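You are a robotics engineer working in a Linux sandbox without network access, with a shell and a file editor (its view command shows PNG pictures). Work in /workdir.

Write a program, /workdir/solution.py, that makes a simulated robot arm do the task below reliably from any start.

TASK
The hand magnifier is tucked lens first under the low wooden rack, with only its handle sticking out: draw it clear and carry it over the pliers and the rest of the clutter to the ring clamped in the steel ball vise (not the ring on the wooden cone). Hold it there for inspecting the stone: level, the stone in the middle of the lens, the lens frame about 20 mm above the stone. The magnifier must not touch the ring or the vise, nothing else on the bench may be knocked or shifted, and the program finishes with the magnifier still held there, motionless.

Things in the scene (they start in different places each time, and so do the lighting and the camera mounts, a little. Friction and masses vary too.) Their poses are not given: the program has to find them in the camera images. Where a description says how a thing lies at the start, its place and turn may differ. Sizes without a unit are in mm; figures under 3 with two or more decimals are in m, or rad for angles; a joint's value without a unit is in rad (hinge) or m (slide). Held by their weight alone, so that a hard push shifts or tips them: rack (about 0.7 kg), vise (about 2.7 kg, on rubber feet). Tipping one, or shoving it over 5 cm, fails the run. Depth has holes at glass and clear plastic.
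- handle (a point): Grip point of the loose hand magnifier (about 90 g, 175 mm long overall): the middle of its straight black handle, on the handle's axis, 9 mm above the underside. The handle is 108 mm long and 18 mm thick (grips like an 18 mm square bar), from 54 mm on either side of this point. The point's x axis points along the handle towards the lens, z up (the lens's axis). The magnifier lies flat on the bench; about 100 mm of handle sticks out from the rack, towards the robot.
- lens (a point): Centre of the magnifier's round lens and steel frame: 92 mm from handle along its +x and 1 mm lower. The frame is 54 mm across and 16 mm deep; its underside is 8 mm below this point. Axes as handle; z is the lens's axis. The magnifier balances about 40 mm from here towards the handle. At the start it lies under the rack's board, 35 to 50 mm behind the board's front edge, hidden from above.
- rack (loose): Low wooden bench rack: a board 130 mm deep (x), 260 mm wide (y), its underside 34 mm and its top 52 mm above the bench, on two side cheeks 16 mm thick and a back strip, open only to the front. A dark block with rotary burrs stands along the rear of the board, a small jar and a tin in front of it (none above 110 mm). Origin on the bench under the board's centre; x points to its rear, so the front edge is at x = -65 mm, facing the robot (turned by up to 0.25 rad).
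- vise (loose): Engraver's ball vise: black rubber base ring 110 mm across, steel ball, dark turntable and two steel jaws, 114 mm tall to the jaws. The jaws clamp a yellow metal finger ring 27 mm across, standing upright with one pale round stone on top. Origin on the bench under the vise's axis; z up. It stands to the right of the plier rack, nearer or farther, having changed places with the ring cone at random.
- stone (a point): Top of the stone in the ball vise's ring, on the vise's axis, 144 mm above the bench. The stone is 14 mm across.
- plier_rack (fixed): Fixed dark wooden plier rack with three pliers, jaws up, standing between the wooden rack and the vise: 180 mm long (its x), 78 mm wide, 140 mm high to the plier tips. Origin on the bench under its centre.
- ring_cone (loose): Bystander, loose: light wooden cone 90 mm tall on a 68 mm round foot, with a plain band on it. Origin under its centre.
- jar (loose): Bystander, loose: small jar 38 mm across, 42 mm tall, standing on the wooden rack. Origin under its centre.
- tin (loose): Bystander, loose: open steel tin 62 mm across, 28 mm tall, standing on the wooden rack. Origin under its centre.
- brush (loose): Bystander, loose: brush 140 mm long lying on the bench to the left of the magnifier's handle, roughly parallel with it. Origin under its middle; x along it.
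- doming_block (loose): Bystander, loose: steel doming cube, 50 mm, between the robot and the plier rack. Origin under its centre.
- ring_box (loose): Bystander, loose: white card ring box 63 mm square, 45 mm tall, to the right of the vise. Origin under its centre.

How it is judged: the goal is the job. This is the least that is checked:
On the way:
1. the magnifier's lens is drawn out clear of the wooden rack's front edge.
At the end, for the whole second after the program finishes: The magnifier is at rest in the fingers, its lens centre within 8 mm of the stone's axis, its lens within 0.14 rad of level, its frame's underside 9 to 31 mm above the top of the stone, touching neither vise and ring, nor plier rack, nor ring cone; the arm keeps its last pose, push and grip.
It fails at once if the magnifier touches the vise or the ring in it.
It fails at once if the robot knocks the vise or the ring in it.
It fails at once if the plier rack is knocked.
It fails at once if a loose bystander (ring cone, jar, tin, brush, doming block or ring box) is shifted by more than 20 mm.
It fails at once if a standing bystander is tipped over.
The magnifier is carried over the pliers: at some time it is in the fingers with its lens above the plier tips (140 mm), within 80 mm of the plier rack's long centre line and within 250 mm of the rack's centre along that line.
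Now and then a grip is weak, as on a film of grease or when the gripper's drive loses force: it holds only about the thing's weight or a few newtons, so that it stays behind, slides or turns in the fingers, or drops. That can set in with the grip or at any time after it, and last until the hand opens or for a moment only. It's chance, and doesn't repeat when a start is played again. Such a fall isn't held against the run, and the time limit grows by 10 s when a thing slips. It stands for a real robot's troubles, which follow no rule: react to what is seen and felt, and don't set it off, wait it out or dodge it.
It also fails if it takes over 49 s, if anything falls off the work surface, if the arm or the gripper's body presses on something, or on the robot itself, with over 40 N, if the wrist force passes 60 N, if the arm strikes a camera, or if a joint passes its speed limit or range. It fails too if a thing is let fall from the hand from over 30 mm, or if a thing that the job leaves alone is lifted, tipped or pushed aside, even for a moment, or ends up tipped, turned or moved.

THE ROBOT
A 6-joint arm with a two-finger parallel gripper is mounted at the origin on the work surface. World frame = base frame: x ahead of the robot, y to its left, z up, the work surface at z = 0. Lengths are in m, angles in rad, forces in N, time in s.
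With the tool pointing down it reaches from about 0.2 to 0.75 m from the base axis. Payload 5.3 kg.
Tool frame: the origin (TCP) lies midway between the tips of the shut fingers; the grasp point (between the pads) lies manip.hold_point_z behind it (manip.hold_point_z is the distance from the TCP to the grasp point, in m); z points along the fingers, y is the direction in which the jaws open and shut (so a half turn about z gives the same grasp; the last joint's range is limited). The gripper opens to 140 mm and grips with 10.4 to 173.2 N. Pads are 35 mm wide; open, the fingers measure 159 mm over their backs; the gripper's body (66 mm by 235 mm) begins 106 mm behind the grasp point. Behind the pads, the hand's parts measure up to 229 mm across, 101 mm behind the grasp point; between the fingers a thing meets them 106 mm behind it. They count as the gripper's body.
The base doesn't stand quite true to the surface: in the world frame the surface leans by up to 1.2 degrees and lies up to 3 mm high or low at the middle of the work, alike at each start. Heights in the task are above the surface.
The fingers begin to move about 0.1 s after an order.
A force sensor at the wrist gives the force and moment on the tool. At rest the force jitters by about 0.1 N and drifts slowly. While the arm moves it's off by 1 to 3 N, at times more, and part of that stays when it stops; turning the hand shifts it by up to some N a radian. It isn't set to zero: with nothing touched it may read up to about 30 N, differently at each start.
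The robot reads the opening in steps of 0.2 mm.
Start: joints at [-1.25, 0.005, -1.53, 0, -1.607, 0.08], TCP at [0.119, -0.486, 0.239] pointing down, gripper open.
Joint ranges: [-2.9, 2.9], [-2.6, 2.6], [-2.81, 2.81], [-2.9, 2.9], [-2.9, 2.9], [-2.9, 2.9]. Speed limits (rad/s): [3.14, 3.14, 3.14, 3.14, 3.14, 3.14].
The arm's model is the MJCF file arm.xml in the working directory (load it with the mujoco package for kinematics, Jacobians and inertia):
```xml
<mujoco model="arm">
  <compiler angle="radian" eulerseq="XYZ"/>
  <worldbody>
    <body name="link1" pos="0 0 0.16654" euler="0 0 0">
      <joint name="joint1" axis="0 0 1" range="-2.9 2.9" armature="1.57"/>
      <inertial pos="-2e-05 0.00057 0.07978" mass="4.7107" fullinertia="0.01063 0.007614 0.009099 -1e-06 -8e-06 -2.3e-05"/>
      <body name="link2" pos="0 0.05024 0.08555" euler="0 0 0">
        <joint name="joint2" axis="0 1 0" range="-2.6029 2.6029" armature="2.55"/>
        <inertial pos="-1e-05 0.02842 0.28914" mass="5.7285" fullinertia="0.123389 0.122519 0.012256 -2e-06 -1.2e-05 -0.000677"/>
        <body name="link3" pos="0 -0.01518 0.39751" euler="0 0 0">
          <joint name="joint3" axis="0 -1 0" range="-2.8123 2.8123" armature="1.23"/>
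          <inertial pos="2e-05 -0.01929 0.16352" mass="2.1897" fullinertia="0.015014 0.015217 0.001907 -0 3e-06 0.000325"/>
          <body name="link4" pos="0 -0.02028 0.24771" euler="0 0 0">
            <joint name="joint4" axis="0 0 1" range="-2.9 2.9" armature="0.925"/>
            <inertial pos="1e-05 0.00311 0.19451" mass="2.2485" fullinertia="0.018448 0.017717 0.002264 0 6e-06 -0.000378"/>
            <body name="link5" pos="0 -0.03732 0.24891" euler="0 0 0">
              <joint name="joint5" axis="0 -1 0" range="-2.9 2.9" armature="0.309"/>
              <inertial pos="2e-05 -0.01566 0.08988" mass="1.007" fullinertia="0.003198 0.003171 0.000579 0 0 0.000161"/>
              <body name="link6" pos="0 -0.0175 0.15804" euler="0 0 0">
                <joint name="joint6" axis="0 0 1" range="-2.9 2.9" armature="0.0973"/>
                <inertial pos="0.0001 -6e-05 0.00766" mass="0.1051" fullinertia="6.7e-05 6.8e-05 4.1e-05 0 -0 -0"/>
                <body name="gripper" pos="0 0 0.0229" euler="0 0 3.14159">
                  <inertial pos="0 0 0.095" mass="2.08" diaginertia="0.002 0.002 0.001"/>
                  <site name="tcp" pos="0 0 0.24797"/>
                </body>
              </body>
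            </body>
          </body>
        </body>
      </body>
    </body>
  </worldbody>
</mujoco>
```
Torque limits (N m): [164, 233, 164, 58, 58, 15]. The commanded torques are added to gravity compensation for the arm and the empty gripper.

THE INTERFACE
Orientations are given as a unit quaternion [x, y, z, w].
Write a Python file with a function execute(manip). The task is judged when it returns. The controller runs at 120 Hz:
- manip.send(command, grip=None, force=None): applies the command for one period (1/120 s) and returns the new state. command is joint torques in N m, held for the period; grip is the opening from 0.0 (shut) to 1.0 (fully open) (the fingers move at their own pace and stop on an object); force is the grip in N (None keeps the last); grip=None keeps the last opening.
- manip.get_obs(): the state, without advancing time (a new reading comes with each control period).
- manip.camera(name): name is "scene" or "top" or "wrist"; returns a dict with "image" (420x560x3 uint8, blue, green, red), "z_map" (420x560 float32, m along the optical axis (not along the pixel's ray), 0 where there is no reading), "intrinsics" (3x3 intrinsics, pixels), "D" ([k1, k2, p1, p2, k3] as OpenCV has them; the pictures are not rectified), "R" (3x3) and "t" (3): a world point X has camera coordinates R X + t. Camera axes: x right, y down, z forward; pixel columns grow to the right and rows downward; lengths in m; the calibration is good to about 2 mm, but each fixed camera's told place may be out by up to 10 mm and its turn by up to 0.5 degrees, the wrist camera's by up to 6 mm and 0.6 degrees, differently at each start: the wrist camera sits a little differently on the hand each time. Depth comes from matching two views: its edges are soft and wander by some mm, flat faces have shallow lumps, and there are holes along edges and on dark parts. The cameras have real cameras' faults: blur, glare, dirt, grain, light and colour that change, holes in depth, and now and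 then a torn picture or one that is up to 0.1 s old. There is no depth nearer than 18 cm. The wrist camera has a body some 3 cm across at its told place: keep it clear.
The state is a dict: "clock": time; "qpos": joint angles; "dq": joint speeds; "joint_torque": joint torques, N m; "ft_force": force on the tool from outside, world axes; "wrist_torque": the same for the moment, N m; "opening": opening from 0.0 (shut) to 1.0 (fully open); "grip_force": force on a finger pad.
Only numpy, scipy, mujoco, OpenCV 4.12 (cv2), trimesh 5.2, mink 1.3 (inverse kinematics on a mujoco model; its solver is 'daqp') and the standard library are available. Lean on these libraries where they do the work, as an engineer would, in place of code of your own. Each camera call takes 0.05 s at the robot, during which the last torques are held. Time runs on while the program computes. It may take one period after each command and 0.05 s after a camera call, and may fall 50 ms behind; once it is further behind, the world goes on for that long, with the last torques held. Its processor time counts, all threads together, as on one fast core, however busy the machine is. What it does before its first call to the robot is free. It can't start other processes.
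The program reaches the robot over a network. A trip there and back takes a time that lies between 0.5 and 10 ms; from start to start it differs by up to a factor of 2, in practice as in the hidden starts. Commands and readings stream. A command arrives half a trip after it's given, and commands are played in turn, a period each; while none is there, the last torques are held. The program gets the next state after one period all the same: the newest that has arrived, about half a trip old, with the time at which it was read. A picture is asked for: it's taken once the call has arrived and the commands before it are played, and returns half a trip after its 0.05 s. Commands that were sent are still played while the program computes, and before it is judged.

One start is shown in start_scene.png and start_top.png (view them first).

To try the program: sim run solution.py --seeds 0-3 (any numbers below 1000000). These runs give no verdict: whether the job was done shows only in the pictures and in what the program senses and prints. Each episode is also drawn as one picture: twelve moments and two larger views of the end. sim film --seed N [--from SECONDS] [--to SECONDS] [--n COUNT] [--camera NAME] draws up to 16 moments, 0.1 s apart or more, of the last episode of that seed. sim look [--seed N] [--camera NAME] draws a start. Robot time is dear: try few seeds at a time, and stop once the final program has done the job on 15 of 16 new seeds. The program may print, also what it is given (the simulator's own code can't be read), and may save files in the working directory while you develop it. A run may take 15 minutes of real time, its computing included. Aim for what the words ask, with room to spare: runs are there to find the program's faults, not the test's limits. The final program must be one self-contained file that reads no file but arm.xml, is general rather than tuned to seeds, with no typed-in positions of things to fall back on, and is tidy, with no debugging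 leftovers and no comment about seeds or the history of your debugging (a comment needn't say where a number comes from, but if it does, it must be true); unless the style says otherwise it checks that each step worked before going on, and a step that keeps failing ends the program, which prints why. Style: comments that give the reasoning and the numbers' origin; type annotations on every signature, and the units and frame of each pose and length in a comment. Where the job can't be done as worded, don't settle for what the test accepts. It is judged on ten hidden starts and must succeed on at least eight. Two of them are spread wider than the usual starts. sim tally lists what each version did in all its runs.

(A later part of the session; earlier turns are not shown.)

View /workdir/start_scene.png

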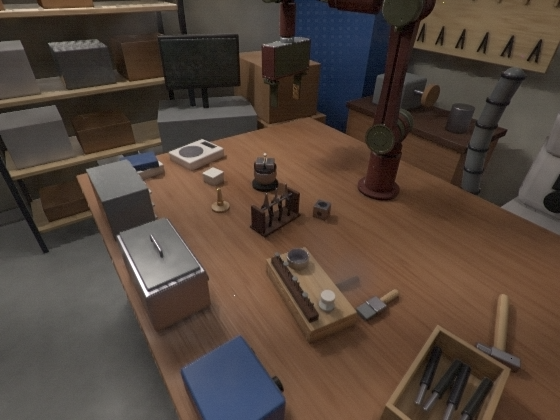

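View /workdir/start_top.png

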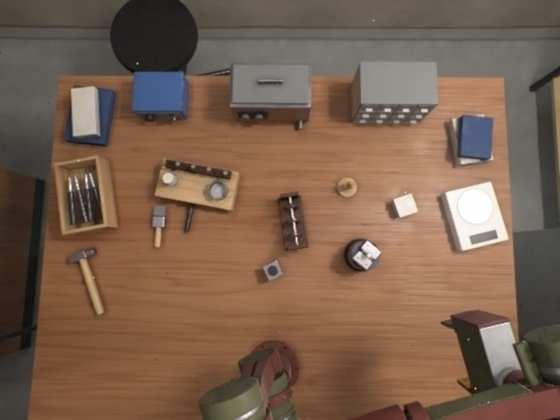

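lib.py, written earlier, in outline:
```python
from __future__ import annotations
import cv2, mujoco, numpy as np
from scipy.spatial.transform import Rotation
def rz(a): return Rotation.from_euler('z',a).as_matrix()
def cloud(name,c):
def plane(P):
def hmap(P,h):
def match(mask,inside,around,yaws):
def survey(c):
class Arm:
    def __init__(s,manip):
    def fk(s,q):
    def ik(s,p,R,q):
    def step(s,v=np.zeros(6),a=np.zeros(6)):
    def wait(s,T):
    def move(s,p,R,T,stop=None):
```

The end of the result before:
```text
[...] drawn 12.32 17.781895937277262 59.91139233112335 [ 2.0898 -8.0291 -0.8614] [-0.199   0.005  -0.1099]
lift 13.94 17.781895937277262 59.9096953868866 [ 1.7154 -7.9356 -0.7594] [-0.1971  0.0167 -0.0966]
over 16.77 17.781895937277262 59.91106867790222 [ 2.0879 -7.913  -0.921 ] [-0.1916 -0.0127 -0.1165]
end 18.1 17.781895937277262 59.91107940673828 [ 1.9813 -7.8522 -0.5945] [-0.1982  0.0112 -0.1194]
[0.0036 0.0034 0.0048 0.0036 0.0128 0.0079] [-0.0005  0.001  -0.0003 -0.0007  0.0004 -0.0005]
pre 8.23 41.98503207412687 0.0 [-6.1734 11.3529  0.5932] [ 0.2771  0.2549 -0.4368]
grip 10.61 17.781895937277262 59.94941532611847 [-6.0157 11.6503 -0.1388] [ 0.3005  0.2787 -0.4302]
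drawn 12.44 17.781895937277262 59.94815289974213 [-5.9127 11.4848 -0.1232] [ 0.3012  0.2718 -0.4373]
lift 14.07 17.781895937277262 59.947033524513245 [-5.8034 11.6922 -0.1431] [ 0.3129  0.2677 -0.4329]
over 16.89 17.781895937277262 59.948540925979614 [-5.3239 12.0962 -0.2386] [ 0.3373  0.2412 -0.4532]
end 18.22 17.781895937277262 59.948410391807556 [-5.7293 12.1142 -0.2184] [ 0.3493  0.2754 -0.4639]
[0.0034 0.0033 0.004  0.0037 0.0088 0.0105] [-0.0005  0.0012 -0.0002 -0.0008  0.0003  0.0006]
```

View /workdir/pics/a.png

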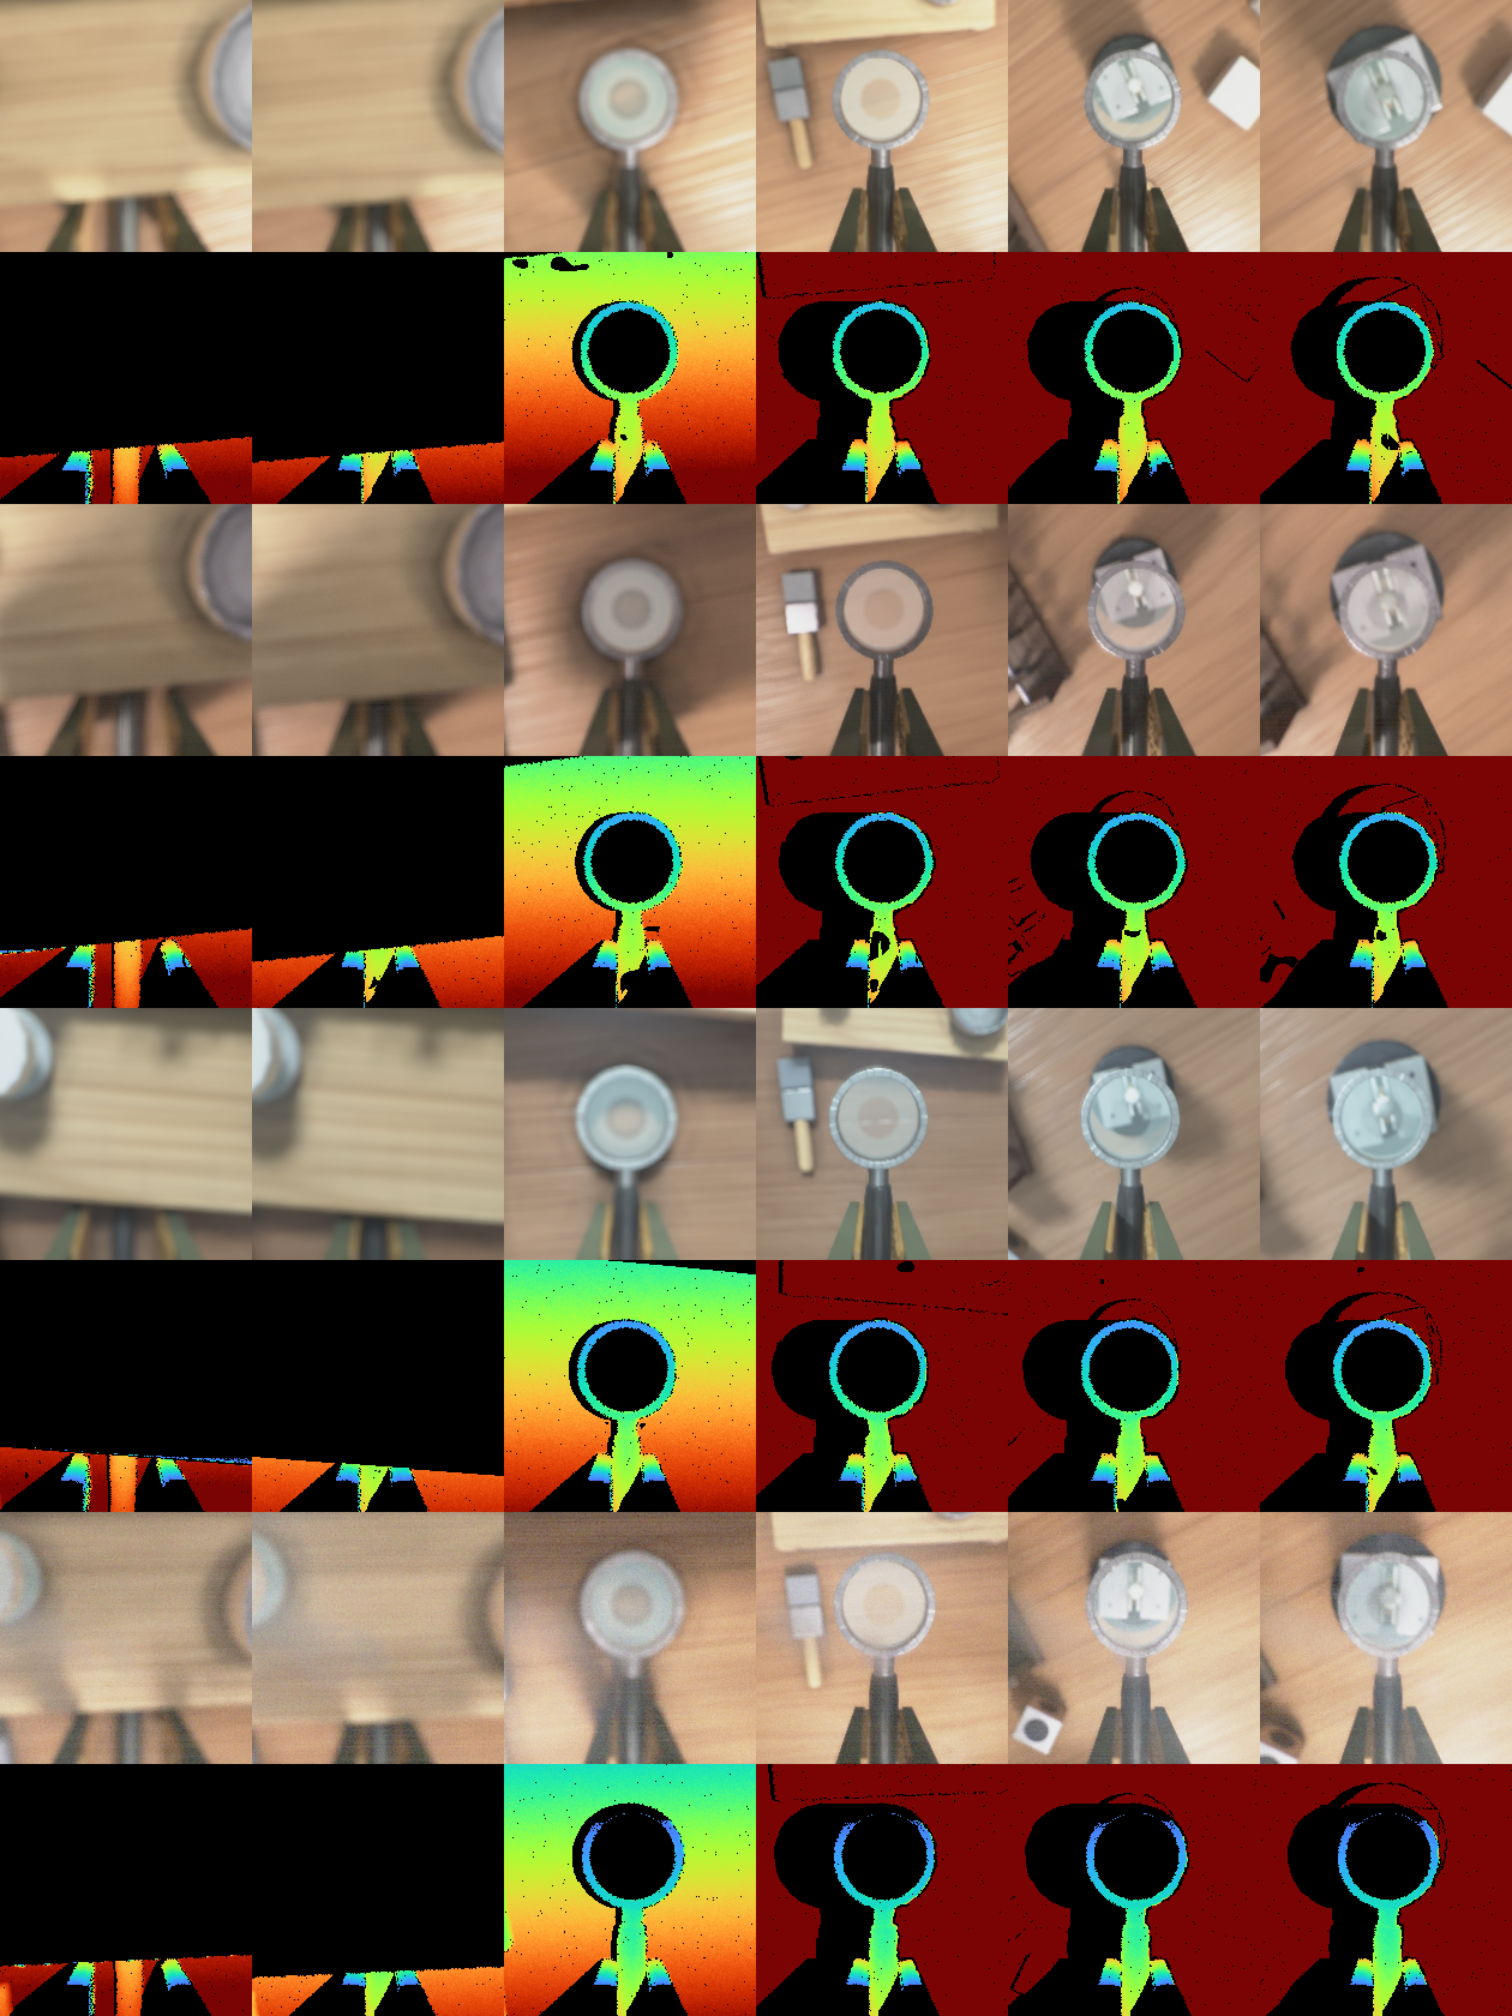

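```bash
cd /workdir; cat > t.py <<'E'
from lib import *
import pickle,glob
np.set_printoptions(precision=1,suppress=True,linewidth=200)
class M:
    def get_obs(s): return {'qpos':np.zeros(6)}
A=Arm(M())
for f in sorted(glob.glob('data/r_*')):
    shots,log=pickle.load(open(f,'rb'))
    tag,c,o=shots[1]; p,R=A.fk(o['qpos']); QQ=(cloud('wrist',c)-p)@R; Q=QQ[c['z_map']>0]
    g=Q[(abs(Q[:,0])<.03)&(Q[:,2]>-.03)&(Q[:,2]<-.008)&(abs(Q[:,1])<.04)]; x=np.median(g[:,0])
    g=Q[(abs(Q[:,0]-x)<.0015)&(abs(Q[:,2])<.04)&(abs(Q[:,1])<.04)]
    print('x',round(x*1e3,1),'tipz',np.percentile(g[:,2],[95,98,99.5])*1e3,len(g), 'y',np.percentile(g[:,1],[2,98])*1e3)
    tag,c,o=shots[6]; p,R=A.fk(o['qpos']); Q=((cloud('wrist',c)-p)@R)[c['z_map']>0]
    r=Q[(Q[:,0]>.05)&(abs(Q[:,2])<.03)]; print(' ring top',np.percentile(r[:,2],[10,50,90])*1e3,'y',np.percentile(r[:,1],[1,99])*1e3,'x',r[:,0].max()*1e3,len(r))
    print(' cam',R.T@(-c['R'].T@c['t']-p)*1e3)
for l in log[::10]:
    if 6<l['clock']<16: print('%.2f'%l['clock'],(A.fk(l['qpos'])[0]-A.fk(l['qd'])[0])*1e3,(l['qd']-l['qpos'])*1e3,l['v']*100,l['tau'],l['ft_force'])
E
python t.py
```

View /workdir/pics/film_11_4.png

```text
x 16.4 tipz [-0.8  1.6  4.8] 667 y [-20.   18.2]
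 ring top [-10.8  -9.8  -7.4] y [-27.   25.9] x 100.9678037111628 1281
 cam [  92.8   -3.7 -207.6]
x 20.3 tipz [-4.5 -2.   1. ] 584 y [-18.5  19.2]
 ring top [-14.  -13.  -10.3] y [-25.3  28.2] x 96.37779720877036 1167
 cam [  92.7   -3.7 -207.6]
x 15.3 tipz [-7.6 -5.7 -3.1] 532 y [-21.2  15.8]
 ring top [-16.8 -15.8 -14.1] y [-28.6  25.8] x 94.35412281556422 1128
 cam [  92.8   -3.7 -207.5]
x 15.7 tipz [-10.1  -7.7  -6.5] 527 y [-17.8  19.4]
 ring top [-19.8 -18.8 -16.4] y [-25.3  27.9] x 99.49773399175868 1238
 cam [  92.7   -3.7 -207.6]
6.01 [ 0.4 -0.3  0.1] [ 0.7 -0.1 -0.3  0.4  0.1  0.6] [  0.    4.4 -14.1   0.   18.5  -0.1] [ 5.6 14.  -7.  -3.6  3.7  0.3] [-6.1 11.8 -1.4]
6.09 [ 0.4 -0.3  0.3] [ 0.6  0.3 -0.1  0.4  0.1  0.7] [ 0.   0.9 -2.6  0.   3.4 -0. ] [ 6.1  7.1 -6.4 -3.4  3.5  0.3] [-6.1 11.4 -0.1]
6.17 [ 0.4 -0.3  0.5] [ 0.6  0.6 -0.4  0.4  0.5  0.6] [0. 0. 0. 0. 0. 0.] [ 6.6  4.1 -1.9 -3.1  0.4  0.3] [-6.  11.6  0.5]
6.26 [ 0.4 -0.3  0.5] [ 0.6  0.5 -0.4  0.4  0.4  0.6] [0. 0. 0. 0. 0. 0.] [ 7.   4.7 -2.4 -2.9  0.4  0.3] [-5.6 12.   1.7]
6.34 [ 0.4 -0.3  0.5] [ 0.7  0.5 -0.4  0.4  0.4  0.7] [0. 0. 0. 0. 0. 0.] [ 7.7  5.6 -2.8 -2.7  0.4  0.4] [-6.  11.8  0.9]
6.48 [ 0.4 -0.3  0.5] [ 0.6  0.5 -0.4  0.4  0.5  0.7] [-0.   0.1  0.1  0.   0.  -0. ] [ 6.4 13.2 -0.7 -2.5  1.   0.3] [-5.8 11.8  1.1]
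6.57 [-0.6 -0.3 -0.4] [-0.6 -0.3  0.5  0.4  1.  -0.1] [-4.   7.8  5.3  0.1  2.5 -2.3] [-9.2 23.4 13.2 -3.2  5.3 -0.5] [-7.5 10.1  1. ]
6.65 [-1.3  1.  -1. ] [-3.3 -1.   1.1  0.5 -0.5 -3.7] [-11.1  22.3  15.4   0.2   6.9  -6.4] [-13.4  26.1  13.2  -3.    4.8  -1. ] [-8.7 12.1  0.9]
6.73 [-0.7  1.  -0.7] [-2.7 -0.8  0.7  0.7 -1.  -5. ] [-17.6  36.8  26.3   0.3  10.5  -9.8] [-11.3  26.2  12.9  -2.    4.7  -0.9] [-6.9 12.4  1.7]
6.82 [-0.2  0.5 -0.4] [-1.6 -0.4  0.4  1.  -0.7 -3.3] [-21.1  46.5  34.7   0.3  11.8 -11.3] [-9.8 23.9 12.6 -1.3  4.4 -0.8] [-6.1 11.6  2. ]
6.90 [ 0.1 -0.  -0.1] [-0.8 -0.1  0.2  1.3 -0.5 -1.7] [-20.8  48.7  38.    0.3  10.6 -10.7] [-7.8 19.9 11.8 -0.6  4.1 -0.8] [-5.7 10.7  0.8]
6.98 [ 0.3 -0.3 -0. ] [-0.4  0.1  0.3  1.5 -0.3 -0.8] [-17.1  42.5  34.6   0.3   7.8  -8.4] [-6.4 15.7 10.9 -0.2  3.8 -0.8] [-4.5 11.7  0.8]
7.07 [ 0.3 -0.4  0.1] [-0.3  0.3  0.3  1.8 -0.1 -0.3] [-11.4  29.6  24.9   0.2   4.6  -5.4] [-5.7 12.9  9.9  0.   3.7 -0.7] [-4.4 12.2  0.5]
7.15 [ 0.3 -0.5  0.2] [-0.3  0.3  0.2  1.9  0.1 -0.2] [-5.2 13.9 11.9  0.1  2.  -2.4] [-5.4 12.4  9.   0.3  3.5 -0.7] [-4.1 11.6  0.4]
7.23 [-0.  -0.6  0.2] [-0.5  0.3  0.3  1.9  0.9 -0.8] [-0.7  2.   1.7  0.   0.3 -0.3] [-2.6  9.2  5.8  0.2  0.8 -0.2] [-4.2 11.5  0.9]
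7.32 [-0.2 -0.6  0.2] [-0.6  0.6  0.5  1.8  1.1 -0.9] [ 0.   0.3 -0.7  0.   1.  -0. ] [-1.9 16.3 -9.8  0.7  4.8 -0.1] [-6.5 11.5  0.6]
7.40 [ 0.4 -0.2  0.4] [-0.6  0.2 -0.5  1.8  0.4 -0.9] [ 0.   3.  -6.2  0.   9.2 -0. ] [ -2.3  22.  -13.7   1.2   4.6  -0.2] [-5.6 12.3  2.9]
7.48 [ 0.6 -0.  -0.1] [-0.6 -0.6 -0.5  1.9 -0.6 -0.9] [  0.    6.8 -13.    0.   19.9  -0.1] [ -2.8  22.  -13.5   1.8   4.7  -0.2] [-5.3 10.9  2.1]
7.57 [ 0.5 -0.1 -0.2] [-0.7 -0.6 -0.2  1.9 -0.6 -1. ] [  0.   10.2 -17.4   0.   27.6  -0.1] [ -3.2  21.2 -12.2   2.3   4.7  -0.3] [-6.3 10.9  1.4]
7.65 [ 0.4 -0.2 -0.1] [-0.7 -0.4 -0.1  2.  -0.3 -1.1] [  0.   11.8 -17.7   0.   29.5  -0.1] [ -3.7  19.2 -10.6   2.7   4.5  -0.3] [-5.8 11.9  0.3]
7.73 [ 0.3 -0.3  0. ] [-0.7 -0.1  0.   2.  -0.1 -1.2] [  0.   10.7 -14.2   0.   24.9  -0.1] [-4.  17.  -9.2  3.2  4.2 -0.4] [-5.5 11.3  0.1]
7.82 [ 0.3 -0.3  0.1] [-0.7  0.  -0.   2.   0.  -1.3] [ 0.   7.  -8.5  0.  15.5 -0.1] [-4.5 15.6 -8.4  3.6  4.  -0.4] [-5.8 11.7 -0.5]
7.90 [ 0.3 -0.3  0.2] [-0.6  0.1 -0.   2.1  0.1 -1.4] [ 0.   2.4 -2.8  0.   5.2 -0. ] [-4.8 15.  -8.4  4.1  3.9 -0.4] [-5.9 11.6 -0.1]
7.98 [ 0.4 -0.3  0.6] [-0.6  0.5 -0.4  2.   0.7 -1.4] [0. 0. 0. 0. 0. 0.] [-5.2  5.1 -1.9  4.7  0.3 -0.4] [-6.6 11.2  0.4]
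8.07 [0.1 0.1 0.5] [-0.6  0.5 -0.4  0.9  0.7 -1.4] [0. 0. 0. 0. 0. 0.] [-6.3  5.8 -2.2  3.7  0.4 -0.4] [-6.2 11.5  0.5]
8.15 [-0.1  0.3  0.5] [-0.6  0.5 -0.5  0.2  0.7 -1.4] [0. 0. 0. 0. 0. 0.] [-6.9  6.7 -2.9  3.8  0.4 -0.5] [-5.8 11.9  1.6]
8.23 [-0.1  0.3  0.5] [-0.6  0.5 -0.4  0.1  0.6 -1.4] [0. 0. 0. 0. 0. 0.] [-7.4  7.7 -3.2  3.8  0.5 -0.5] [-6.2 11.4  0.6]
8.37 [-0.1  0.3  0.5] [-0.6  0.5 -0.4  0.1  0.7 -1.4] [ 0.   0.  -0.   0.   0.1 -0. ] [-8.   9.4 -4.2  3.9  0.8 -0.5] [-6.  11.6  1. ]
8.45 [-0.1  0.4  0.6] [-0.6  0.5 -0.5  0.1  0.8 -1.3] [ 0.   0.1 -0.1  0.   0.3 -0. ] [-8.9 12.7 -6.4  3.8  1.8 -0.6] [-5.8 11.7  1.2]
8.53 [-0.1  0.3  0.7] [-0.6  0.7 -0.6  0.1  1.1 -1.3] [ 0.   0.3 -0.3  0.   0.6 -0. ] [-9.5 17.8 -9.5  3.8  3.1 -0.6] [-6.  11.6  0.9]
8.62 [-0.1  0.3  1. ] [-0.5  0.9 -1.1  0.1  1.8 -1.4] [ 0.   0.5 -0.6  0.   1.1 -0. ] [ -8.5  21.1 -12.9   4.    4.3  -0.6] [-4.7 12.5  2. ]
8.70 [-0.1 -0.3  0.1] [ 0.2 -0.1 -0.3  0.1  1.  -1.4] [ 0.   0.7 -0.8  0.   1.5 -0. ] [ -7.3  19.  -10.8   4.    4.2  -0.7] [-5.9 11.6  1.2]
8.78 [ 0.1 -0.2 -0.8] [ 0.3 -0.7  0.8  0.  -1.3 -1.4] [ 0.   1.  -1.1  0.   2.  -0. ] [ -7.6  18.6 -10.3   3.9   4.1  -0.7] [-5.8 11.9  1. ]
8.87 [ 0.2 -0.2 -1. ] [ 0.4 -0.8  1.1  0.1 -2.  -1.4] [ 0.   1.2 -1.3  0.   2.5 -0. ] [ -7.2  19.  -10.6   4.    4.1  -0.7] [-5.9 11.6  1.2]
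8.95 [ 0.1 -0.2 -0.9] [ 0.3 -0.8  0.9  0.1 -1.7 -1.4] [ 0.   1.4 -1.5  0.   3.  -0. ] [ -6.9  19.2 -10.8   4.1   4.1  -0.8] [-6. 12.  1.]
9.03 [ 0.1 -0.2 -0.7] [ 0.3 -0.6  0.7  0.1 -1.2 -1.4] [ 0.   1.6 -1.7  0.   3.3 -0. ] [ -6.7  19.1 -10.7   4.    4.2  -0.8] [-5.7 11.9  1.2]
9.12 [ 0.1 -0.2 -0.5] [ 0.3 -0.5  0.4  0.1 -0.7 -1.5] [ 0.   1.8 -1.9  0.   3.6 -0. ] [ -6.3  19.1 -10.8   4.2   4.2  -0.9] [-5.7 11.9  0.8]
9.20 [ 0.1 -0.2 -0.3] [ 0.3 -0.3  0.2  0.1 -0.4 -1.5] [ 0.   1.9 -1.9  0.   3.8 -0. ] [ -6.   19.3 -10.8   4.2   4.2  -0.9] [-5.9 11.4  1.1]
9.28 [ 0.1 -0.2 -0.2] [ 0.3 -0.2  0.2  0.1 -0.2 -1.4] [ 0.   1.9 -2.   0.   3.9 -0. ] [ -5.7  19.3 -10.8   4.3   4.2  -0.9] [-5.8 11.5  0.9]
9.37 [ 0.1 -0.2 -0.1] [ 0.3 -0.1  0.   0.1 -0.1  0.4] [ 0.   1.9 -1.9  0.   3.9 -0. ] [ -5.4  19.3 -10.9   4.4   4.2  -0.7] [-5.4 11.5  0.9]
9.45 [ 0.2 -0.2 -0. ] [ 0.3 -0.1 -0.   0.2 -0.1  1.6] [ 0.   1.9 -1.9  0.   3.7 -0. ] [ -5.1  18.8 -10.7   4.5   4.1  -0.7] [-5.8 11.6  0.7]
9.53 [ 0.2 -0.2  0. ] [ 0.3  0.  -0.1  0.2  0.   1.6] [ 0.   1.8 -1.7  0.   3.5 -0. ] [ -4.6  18.8 -10.5   4.5   4.2  -0.7] [-5.9 11.5  1.4]
9.62 [ 0.2 -0.2 -0.1] [ 0.3 -0.1  0.1  0.1 -0.3  1.6] [ 0.  -0.5  0.5 -0.  -0.9  0. ] [-4.4 -9.2  6.3  4.5 -3.4 -0.6] [-9.3  9.8 12.2]
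9.70 [ 0.2 -0.2 -0.8] [ 0.3 -1.   0.4  0.2 -1.2  1.6] [ 0.  -1.2  1.2 -0.  -2.3  0. ] [ -4.  -18.7  10.8   4.5  -4.2  -0.6] [-5.7 11.6  1. ]
9.78 [ 0.2 -0.2 -1.5] [ 0.3 -1.8  0.8  0.2 -2.2  1.5] [ 0.  -0.7  0.7 -0.  -1.3  0. ] [ -3.5 -15.9   8.5   4.5  -3.5  -0.6] [-5.5 11.8  1.2]
9.87 [ 0.1 -0.2 -1.7] [ 0.3 -2.   1.   0.1 -2.6  1.6] [0. 0. 0. 0. 0. 0.] [ -3.2 -11.4   5.    4.5  -0.7  -0.5] [-6.  11.6  0.8]
9.95 [ 0.2 -0.2 -1.6] [ 0.3 -2.   1.   0.2 -2.6  1.6] [0. 0. 0. 0. 0. 0.] [ -2.8 -14.5   6.3   4.5  -1.   -0.5] [-5.7 11.7  1.1]
10.03 [ 0.1 -0.2 -1.7] [ 0.3 -2.1  1.   0.1 -2.6  1.6] [0. 0. 0. 0. 0. 0.] [ -2.4 -18.2   7.8   4.5  -1.2  -0.4] [-5.6 11.7  1. ]
10.12 [ 0.1 -0.2 -1.7] [ 0.3 -2.   1.   0.1 -2.6  1.6] [0. 0. 0. 0. 0. 0.] [ -2.1 -21.3   9.1   4.5  -1.4  -0.4] [-6.6 11.7  3.7]
10.20 [ 0.3 -0.1 -1.3] [ 0.3 -1.4  1.   0.2 -2.6  1.6] [0. 0. 0. 0. 0. 0.] [ -1.7 -19.7   9.1   4.6  -1.7  -0.4] [-6.  11.5 -0.1]
10.28 [ 0.4 -0.  -0.8] [ 0.3 -0.6  1.   0.2 -2.6  1.6] [0. 0. 0. 0. 0. 0.] [ -1.4 -19.3   9.7   4.7  -1.9  -0.3] [-5.9 11.5  0. ]
10.37 [ 0.5  0.1 -0.6] [ 0.3 -0.2  1.   0.  -2.6  1.6] [0. 0. 0. 0. 0. 0.] [ -1.3 -19.6  10.3   4.1  -2.1  -0.3] [-5.7 11.4 -0.1]
10.45 [ 0.3  0.5 -0.4] [ 0.3  0.1  1.  -1.  -2.6  1.6] [0. 0. 0. 0. 0. 0.] [ -1.3 -19.4  10.7   3.5  -2.4  -0.2] [-6. 12. -0.]
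10.53 [ 0.2  0.5 -0.4] [ 0.3  0.1  1.  -1.1 -2.6  1.6] [0. 0. 0. 0. 0. 0.] [ -1.1 -19.7  11.2   3.4  -2.6  -0.2] [-6.  11.7  0. ]
10.67 [ 0.3  0.5 -0.4] [ 0.3  0.2  1.  -1.1 -2.6  1.6] [0. 0. 0. 0. 0. 0.] [ -0.7 -19.6  11.7   3.1  -2.9  -0.2] [-6.  11.6 -0.1]
10.75 [-0.2  0.2  0.9] [ 0.3  1.  -0.7 -1.1  1.6  1.6] [ 0.  -1.4  1.4 -0.  -2.8  0. ] [ -0.8 -23.6  13.3   3.1  -4.3  -0.1] [-6.4 10.8 -2. ]
10.83 [-0.7 -0.2  3.5] [ 0.3  3.  -3.8 -1.1  8.6  1.6] [ 0.  -2.9  3.  -0.  -5.9  0. ] [ -0.8 -16.3   9.2   3.1  -3.8  -0. ] [-5.8 11.3  1. ]
10.92 [-0.7 -0.2  2.8] [ 0.3  2.3 -3.2 -1.1  7.3  1.7] [ 0.  -1.4  1.4 -0.  -2.8  0. ] [ -0.6 -12.9   7.1   2.8  -3.5  -0. ] [-5.5 12.   0.4]
11.00 [-0.8 -0.2  2.4] [ 0.3  2.  -2.7 -1.1  6.6  1.7] [ 0. -0. -0. -0.  0.  0.] [ 0.1  1.4 -4.5  2.6  1.   0.1] [-6.3 11.3 -1. ]
11.08 [-1.  -0.7  1.8] [ 0.7  1.3 -2.3 -1.1  6.8  2.1] [ 1.4 -2.3 -3.  -0.   0.7  1.4] [ 10.3 -20.9 -11.4   2.4   4.9   0.9] [-4.9 11.7  0.1]
11.17 [-0.9 -0.5  0. ] [ 0.5 -0.4 -0.7 -1.1  3.1  2. ] [ 4.5 -7.2 -9.5 -0.1  2.3  4.5] [  9.8 -24.7 -11.3   1.7   4.1   0.8] [-4.4 11.6 -0.5]
11.25 [-0.1  0.4 -0.4] [ 0.1 -0.4  0.1 -1.2 -0.9  0.4] [  8.3 -13.3 -17.3  -0.1   4.    8.3] [  9.8 -23.5 -12.1   1.1   3.9   0.8] [-4.6 11.7 -0.3]
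11.33 [ 0.1  0.6 -0.3] [ 0.1 -0.1  0.3 -1.4 -1.5 -0.1] [ 12.3 -19.1 -24.7  -0.2   5.6  12.3] [ 10.1 -23.  -12.5   0.4   4.    0.9] [-4.9 11.9 -0.1]
11.42 [-0.1  0.6 -0.2] [ 0.1 -0.   0.2 -1.5 -1.1 -0.1] [ 15.9 -23.9 -30.5  -0.2   6.7  16. ] [ 10.  -23.  -12.   -0.4   4.2   0.9] [-5.4 12.1 -0.3]
11.50 [-0.3  0.6 -0.1] [ 0.1  0.1  0.2 -1.7 -0.6 -0.2] [ 18.7 -26.9 -33.9  -0.3   7.1  18.8] [  9.4 -22.2 -11.5  -1.2   4.2   0.9] [-5.3 11.8  0.2]
11.58 [-0.4  0.6 -0. ] [ 0.1  0.2  0.1 -2.  -0.3 -0.1] [ 20.3 -27.9 -34.6  -0.3   6.8  20.4] [  8.8 -20.6 -11.1  -2.    4.2   0.9] [-5.3 11.2  0.1]
11.67 [-0.5  0.6 -0. ] [ 0.2  0.1  0.  -2.3 -0.2 -0. ] [ 20.3 -26.7 -32.7  -0.3   6.   20.4] [  8.2 -19.6 -10.5  -3.    4.3   0.8] [-5.4 11.3  0. ]
11.75 [-0.5  0.7 -0. ] [ 0.3  0.1 -0.  -2.6 -0.2 -0.1] [ 18.7 -23.6 -28.4  -0.3   4.9  18.9] [  7.6 -18.3 -10.   -3.7   4.3   0.8] [-5.8 11.5  0. ]
11.83 [-0.7  0.7 -0.1] [ 0.3  0.2  0.  -2.9 -0.  -0. ] [ 15.6 -18.9 -22.6  -0.3   3.7  15.7] [  7.  -17.3  -9.4  -4.4   4.4   0.8] [-5.9 11.4 -0.1]
11.92 [-0.7  0.7 -0.1] [ 0.4  0.1 -0.  -3.1  0.   0.1] [ 11.3 -13.4 -15.8  -0.2   2.4  11.4] [  6.6 -17.   -9.   -5.1   4.3   0.8] [-6.2 11.8  0.1]
12.00 [-0.6  0.3 -0. ] [ 0.2  0.1 -0.1 -1.8  0.6 -0. ] [ 6.6 -7.7 -9.  -0.1  1.3  6.7] [  6.5 -16.4  -9.1  -4.    4.1   0.7] [-6.9 11.7  0. ]
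12.08 [-0.6 -0.1  0. ] [ 0.2  0.  -0.2 -1.1  1.4  0.1] [ 2.5 -2.9 -3.4 -0.   0.5  2.5] [  6.5 -16.4  -9.1  -4.    2.4   0.7] [-6.8 11.7 -0. ]
12.17 [-0.3 -0.2 -0. ] [ 0.5 -0.5 -0.7 -0.9  1.5  0.7] [ 0.2 -0.2 -0.2 -0.   0.   0.2] [ 1.  -2.7 -0.1 -4.1  0.9  0.1] [-6.1 12.2 -0.2]
12.25 [-0.3 -0.2  0. ] [ 0.6 -0.5 -0.7 -1.   1.5  0.7] [0. 0. 0. 0. 0. 0.] [ 2.  -4.  -0.8 -4.2  1.1  0.1] [-6.  11.4 -0.4]
12.33 [-0.3 -0.2  0. ] [ 0.5 -0.5 -0.8 -1.   1.6  0.6] [0. 0. 0. 0. 0. 0.] [ 2.2 -4.2 -1.2 -4.5  1.3  0.1] [-5.9 11.6 -0.2]
12.42 [-0.3 -0.2 -0. ] [ 0.5 -0.6 -0.7 -1.   1.6  0.7] [0. 0. 0. 0. 0. 0.] [ 2.7 -4.9 -1.4 -4.7  1.4  0.1] [-5.9 11.5 -0.2]
12.55 [-0.3 -0.2 -0. ] [ 0.5 -0.6 -0.7 -0.9  1.5  0.6] [ 0.  -0.4  0.4 -0.  -0.7  0. ] [  3.2 -17.7   5.5  -4.4  -2.1   0.2] [-6.3 11.9 -0.2]
12.63 [ 0.4 -0.1 -0.3] [ 0.5  0.1  0.8  0.3 -1.6  0.7] [ 0.  -4.   3.8 -0.  -7.8  0. ] [  3.8 -22.8  14.4  -3.9  -4.6   0.2] [-6.9 10.  -1.2]
12.72 [ 1.3  0.5 -0.3] [ 0.5  1.1  1.9  0.5 -5.3  0.7] [  0.   -9.8   9.9  -0.  -19.7   0.1] [  4.2 -23.7  14.9  -3.9  -5.2   0.2] [-6.3 12.2 -2.4]
12.80 [ 1.1  0.3 -0.1] [ 0.6  0.9  1.5  0.5 -3.9  0.8] [  0.  -15.9  17.8  -0.  -33.8   0.1] [  4.7 -24.4  15.4  -3.8  -5.2   0.3] [-6.9 12.  -2.2]
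12.88 [ 0.7  0.  -0. ] [ 0.6  0.6  0.8  0.5 -2.1  0.8] [  0.  -20.5  27.1  -0.  -47.6   0.1] [  5.1 -23.7  15.6  -3.7  -5.3   0.3] [-6.8 11.7 -1.5]
12.97 [ 0.5 -0.2  0. ] [ 0.5  0.3  0.4  0.4 -1.   1. ] [  0.  -22.3  37.   -0.1 -59.3   0.2] [  5.5 -21.7  15.5  -3.6  -5.4   0.4] [-6.2 11.3 -1.6]
13.05 [ 0.4 -0.3  0.1] [ 0.5  0.3  0.2  0.4 -0.4  1.1] [ -0.  -21.   46.5  -0.  -67.5   0.1] [  5.7 -19.4  15.   -3.3  -5.4   0.4] [-4.9 11.3 -2.2]
13.13 [ 0.3 -0.3  0.1] [ 0.5  0.2  0.1  0.4 -0.1  1.2] [  0.  -17.1  54.4  -0.  -71.5   0.2] [  6.3 -17.9  14.5  -3.2  -5.2   0.5] [-4.3 12.6 -0.5]
13.22 [ 0.3 -0.4  0. ] [0.5 0.2 0.1 0.4 0.  1.4] [  0.  -11.7  59.1  -0.  -70.8   0.2] [  6.7 -16.1  13.4  -2.9  -5.1   0.5] [-5.2 12.1 -0.4]
13.30 [ 0.3 -0.3  0.1] [ 0.5  0.2 -0.   0.4  0.1  1.5] [  0.   -6.1  59.6  -0.  -65.7   0.1] [  7.2 -14.8  11.6  -2.6  -4.8   0.5] [-6.1 10.8 -0. ]
13.38 [ 0.3 -0.3  0.1] [ 0.6  0.  -0.1  0.3  0.1  1.6] [ -0.   -1.7  55.    0.  -56.7   0.1] [  7.6 -11.9  10.1  -2.4  -4.6   0.6] [-6.1 11.2  1.4]
13.47 [ 0.3 -0.3  0. ] [ 0.5 -0.   0.   0.3  0.1  1.7] [  0.    1.1  45.6  -0.  -44.5   0.1] [ 8.  17.8  8.9 -2.3 -4.3  0.6] [-6.2 11.6  1.2]
13.55 [ 0.2 -0.4  0.3] [ 0.6  1.1  0.6  0.3 -0.4  1.8] [  0.    1.9  32.6  -0.  -30.7   0.1] [ 8.5 21.   7.8 -2.1 -4.   0.6] [-6.  12.3  1.8]
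13.63 [ 0.3 -0.3  0.2] [ 0.5  0.7  0.4  0.4 -0.3  1.8] [ -0.    1.5  18.5   0.  -17.    0. ] [ 9.  18.2  7.8 -1.9 -3.9  0.7] [-5.3 12.3  1.2]
13.72 [ 0.2 -0.4  0.2] [ 0.5  1.   0.7  0.3 -0.5  1.9] [-0.   0.6  6.4  0.  -5.8  0. ] [ 9.3 13.2  8.5 -1.8 -3.9  0.7] [-5.8 11.5  0.9]
13.80 [ 0.3 -0.4  0. ] [ 0.5  1.2  1.3  0.3 -1.1  1.9] [-0.   0.   0.2  0.  -0.2  0. ] [ 9.9  5.4 -0.  -1.7  0.3  0.7] [-6.3 11.4 -1.4]
13.88 [ 0.1 -0.1  0.1] [ 0.   1.2  1.2  0.3 -1.1  1.9] [0. 0. 0. 0. 0. 0.] [ 7.6  7.   2.2 -1.9 -0.4  0.8] [-5.6 11.7  0.3]
13.97 [-0.1  0.1  0.1] [-0.5  1.3  1.2  0.3 -1.   1.9] [0. 0. 0. 0. 0. 0.] [ 7.6  8.7  2.5 -1.8 -0.4  0.8] [-6.  11.6 -0.6]
14.05 [-0.1  0.1  0.1] [-0.5  1.2  1.2  0.3 -1.1  1.8] [0. 0. 0. 0. 0. 0.] [ 7.4 10.   2.8 -1.7 -0.5  0.9] [-5.8 11.6 -0.5]
14.18 [-0.1  0.1  0.1] [-0.6  1.2  1.1  0.3 -1.1  1.8] [-0.2 -0.3 -0.3  0.   0.  -0.1] [ 3.9  2.5 -2.3 -1.7 -0.5  0.8] [-5.8 11.7 -0.2]
14.27 [0.  0.6 0.1] [-1.1  0.1  0.1  0.4 -1.   1.5] [-1.6 -2.5 -2.6  0.   0.1 -0.7] [ -4.9 -13.1  -9.8  -2.   -0.5   0.4] [-5.9 11.7 -0.5]
14.35 [ 0.1  2.1 -0.1] [-3.1 -2.8 -2.7  0.3 -0.8  0.5] [-4.3 -6.4 -6.8  0.1  0.3 -1.9] [-11.  -23.7 -12.   -2.4  -0.4   0.1] [-5.6 13.1 -0.2]
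14.43 [ 0.   1.9 -0.3] [-2.9 -3.  -2.6  0.4 -0.4 -1.8] [ -7.8 -11.6 -12.2   0.1   0.5  -3.6] [-10.2 -22.6 -11.8  -2.    0.4  -0.1] [-5.9 13.4 -0.4]
14.52 [ 0.   0.9 -0.2] [-1.7 -1.9 -1.5  0.6  0.1 -5.7] [-12.2 -17.6 -18.3   0.2   0.7  -5.7] [-10.  -22.4 -11.9  -1.3   0.8  -0.6] [-5.9 13.   0.3]
14.60 [-0.1  0.2 -0.1] [ -0.9  -0.9  -0.7   0.7   0.6 -10.3] [-17.3 -23.9 -24.5   0.3   0.6  -8.4] [-10.5 -22.7 -12.   -0.8   0.5  -0.9] [-5.5 12.7 -0.2]
14.68 [-0.  -0.3  0.1] [-0.5 -0.3 -0.4  1.   0.9 -8.5] [-23.1 -30.1 -30.3   0.4   0.1 -11.6] [-10.9 -22.6 -12.3   0.   -1.1  -0.9] [-5.3 12.4  0.2]
14.77 [ 0.  -0.5  0.1] [-0.3 -0.1 -0.1  1.4  0.8 -5. ] [-29.6 -35.8 -35.2   0.5  -0.6 -15.5] [-11.3 -22.5 -12.3   1.   -3.9  -0.9] [-6.3 13.  -0.6]
14.85 [ 0.4 -0.5  0. ] [-0.3  0.   0.1  1.8 -0.2 -2.4] [-36.6 -40.5 -38.8   0.6  -1.8 -20.1] [-11.6 -22.5 -11.8   2.   -5.1  -0.9] [-5.  13.5 -0.5]
14.93 [-0.2 -1.2  0.1] [-0.3 -0.  -0.   2.3  2.  -1. ] [-44.3 -44.  -40.9   0.7  -3.2 -25.5] [-12.1 -21.6 -11.9   3.3  -4.2  -0.9] [-6.2 12.8 -0.2]
15.02 [-0.2 -1.4  0.2] [-0.4  0.  -0.   2.9  2.3 -0.4] [-52.5 -46.  -41.4   0.8  -4.8 -31.7] [-12.7 -20.7 -11.6   4.4  -4.3  -1. ] [-6.4 12.2  0.5]
15.10 [-0.3 -0.8  0.1] [-0.2  0.1 -0.   1.5  1.5 -0.2] [-61.  -46.2 -40.2   0.9  -6.4 -38.6] [-12.9 -19.4 -11.5   3.5  -4.4  -1. ] [-5.3 13.  -0.2]
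15.18 [-0.2 -0.3  0.1] [0.  0.2 0.1 0.3 0.8 0. ] [-69.6 -44.6 -37.4   1.   -7.6 -45.9] [-13.  -18.2 -11.1   3.6  -4.4  -1.1] [-5.4 12.9 -0.2]
15.27 [-0.2  0.   0.1] [ 0.   0.2  0.  -0.3  0.3  0. ] [-77.9 -41.  -33.2   1.1  -8.3 -53.3] [-13.3 -16.6 -10.7   3.6  -4.3  -1.1] [-5.3 12.4 -1. ]
15.35 [-0.1  0.1  0. ] [ 0.1  0.2  0.1 -0.4  0.1  0. ] [-85.1 -35.7 -28.    1.1  -8.4 -60.1] [-13.2 -15.5 -10.4   3.7  -4.2  -1.1] [-6.  11.9  0.3]
15.43 [-0.   0.1  0.1] [ 0.1  0.2 -0.  -0.3  0.   0.1] [-90.7 -28.9 -22.1   1.2  -7.7 -65.6] [-12.7 -14.1 -10.2   3.8  -4.2  -1.1] [-5.7 12.4 -0.9]
15.52 [-0.   0.1  0. ] [ 0.   0.1  0.  -0.2 -0.   0.1] [-93.8 -21.3 -15.8   1.1  -6.4 -69.2] [-12.2 -13.6  -9.8   3.8  -4.1  -1.1] [-5.8 10.6  0.3]
15.60 [-0. -0.  0.] [ 0.   0.1  0.  -0.  -0.   0. ] [-94.2 -13.4  -9.8   1.1  -4.6 -70.4] [-11.5 -13.1  -9.5   3.9  -4.   -1.1] [-5.1 11.8 -1.1]
15.68 [-0.  -0.1 -0. ] [ 0.   0.   0.1  0.2 -0.   0.1] [-91.4  -6.   -4.3   1.   -2.8 -68.9] [-10.5 -13.1  -9.5   3.9  -4.   -1. ] [-5.1 11.9 -0.2]
15.77 [ 0.3 -0.2  0.1] [-0.1 -0.2 -0.3  0.5 -0.5 -0. ] [-85.8   0.4   0.4   0.8  -1.  -65. ] [-9.7 18.2  8.7  4.  -3.  -1. ] [-5.1 10.1 -1.1]
15.85 [ 0.2 -0.3 -0.3] [-0.1 -0.5  0.4  0.8 -0.8 -0. ] [-77.7   5.3   3.9   0.7   0.3 -59. ] [-8.6 16.2 12.4  4.   1.5 -1. ] [-5.2 10.4 -0.8]
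15.93 [-0.2 -0.4 -0.4] [-0.2 -0.6  0.4  1.1 -0.1 -0.1] [-68.1   8.5   6.3   0.5   1.2 -51.6] [-7.9 16.1 11.9  4.1  3.3 -0.9] [-6.4 10.9 -0.2]
```

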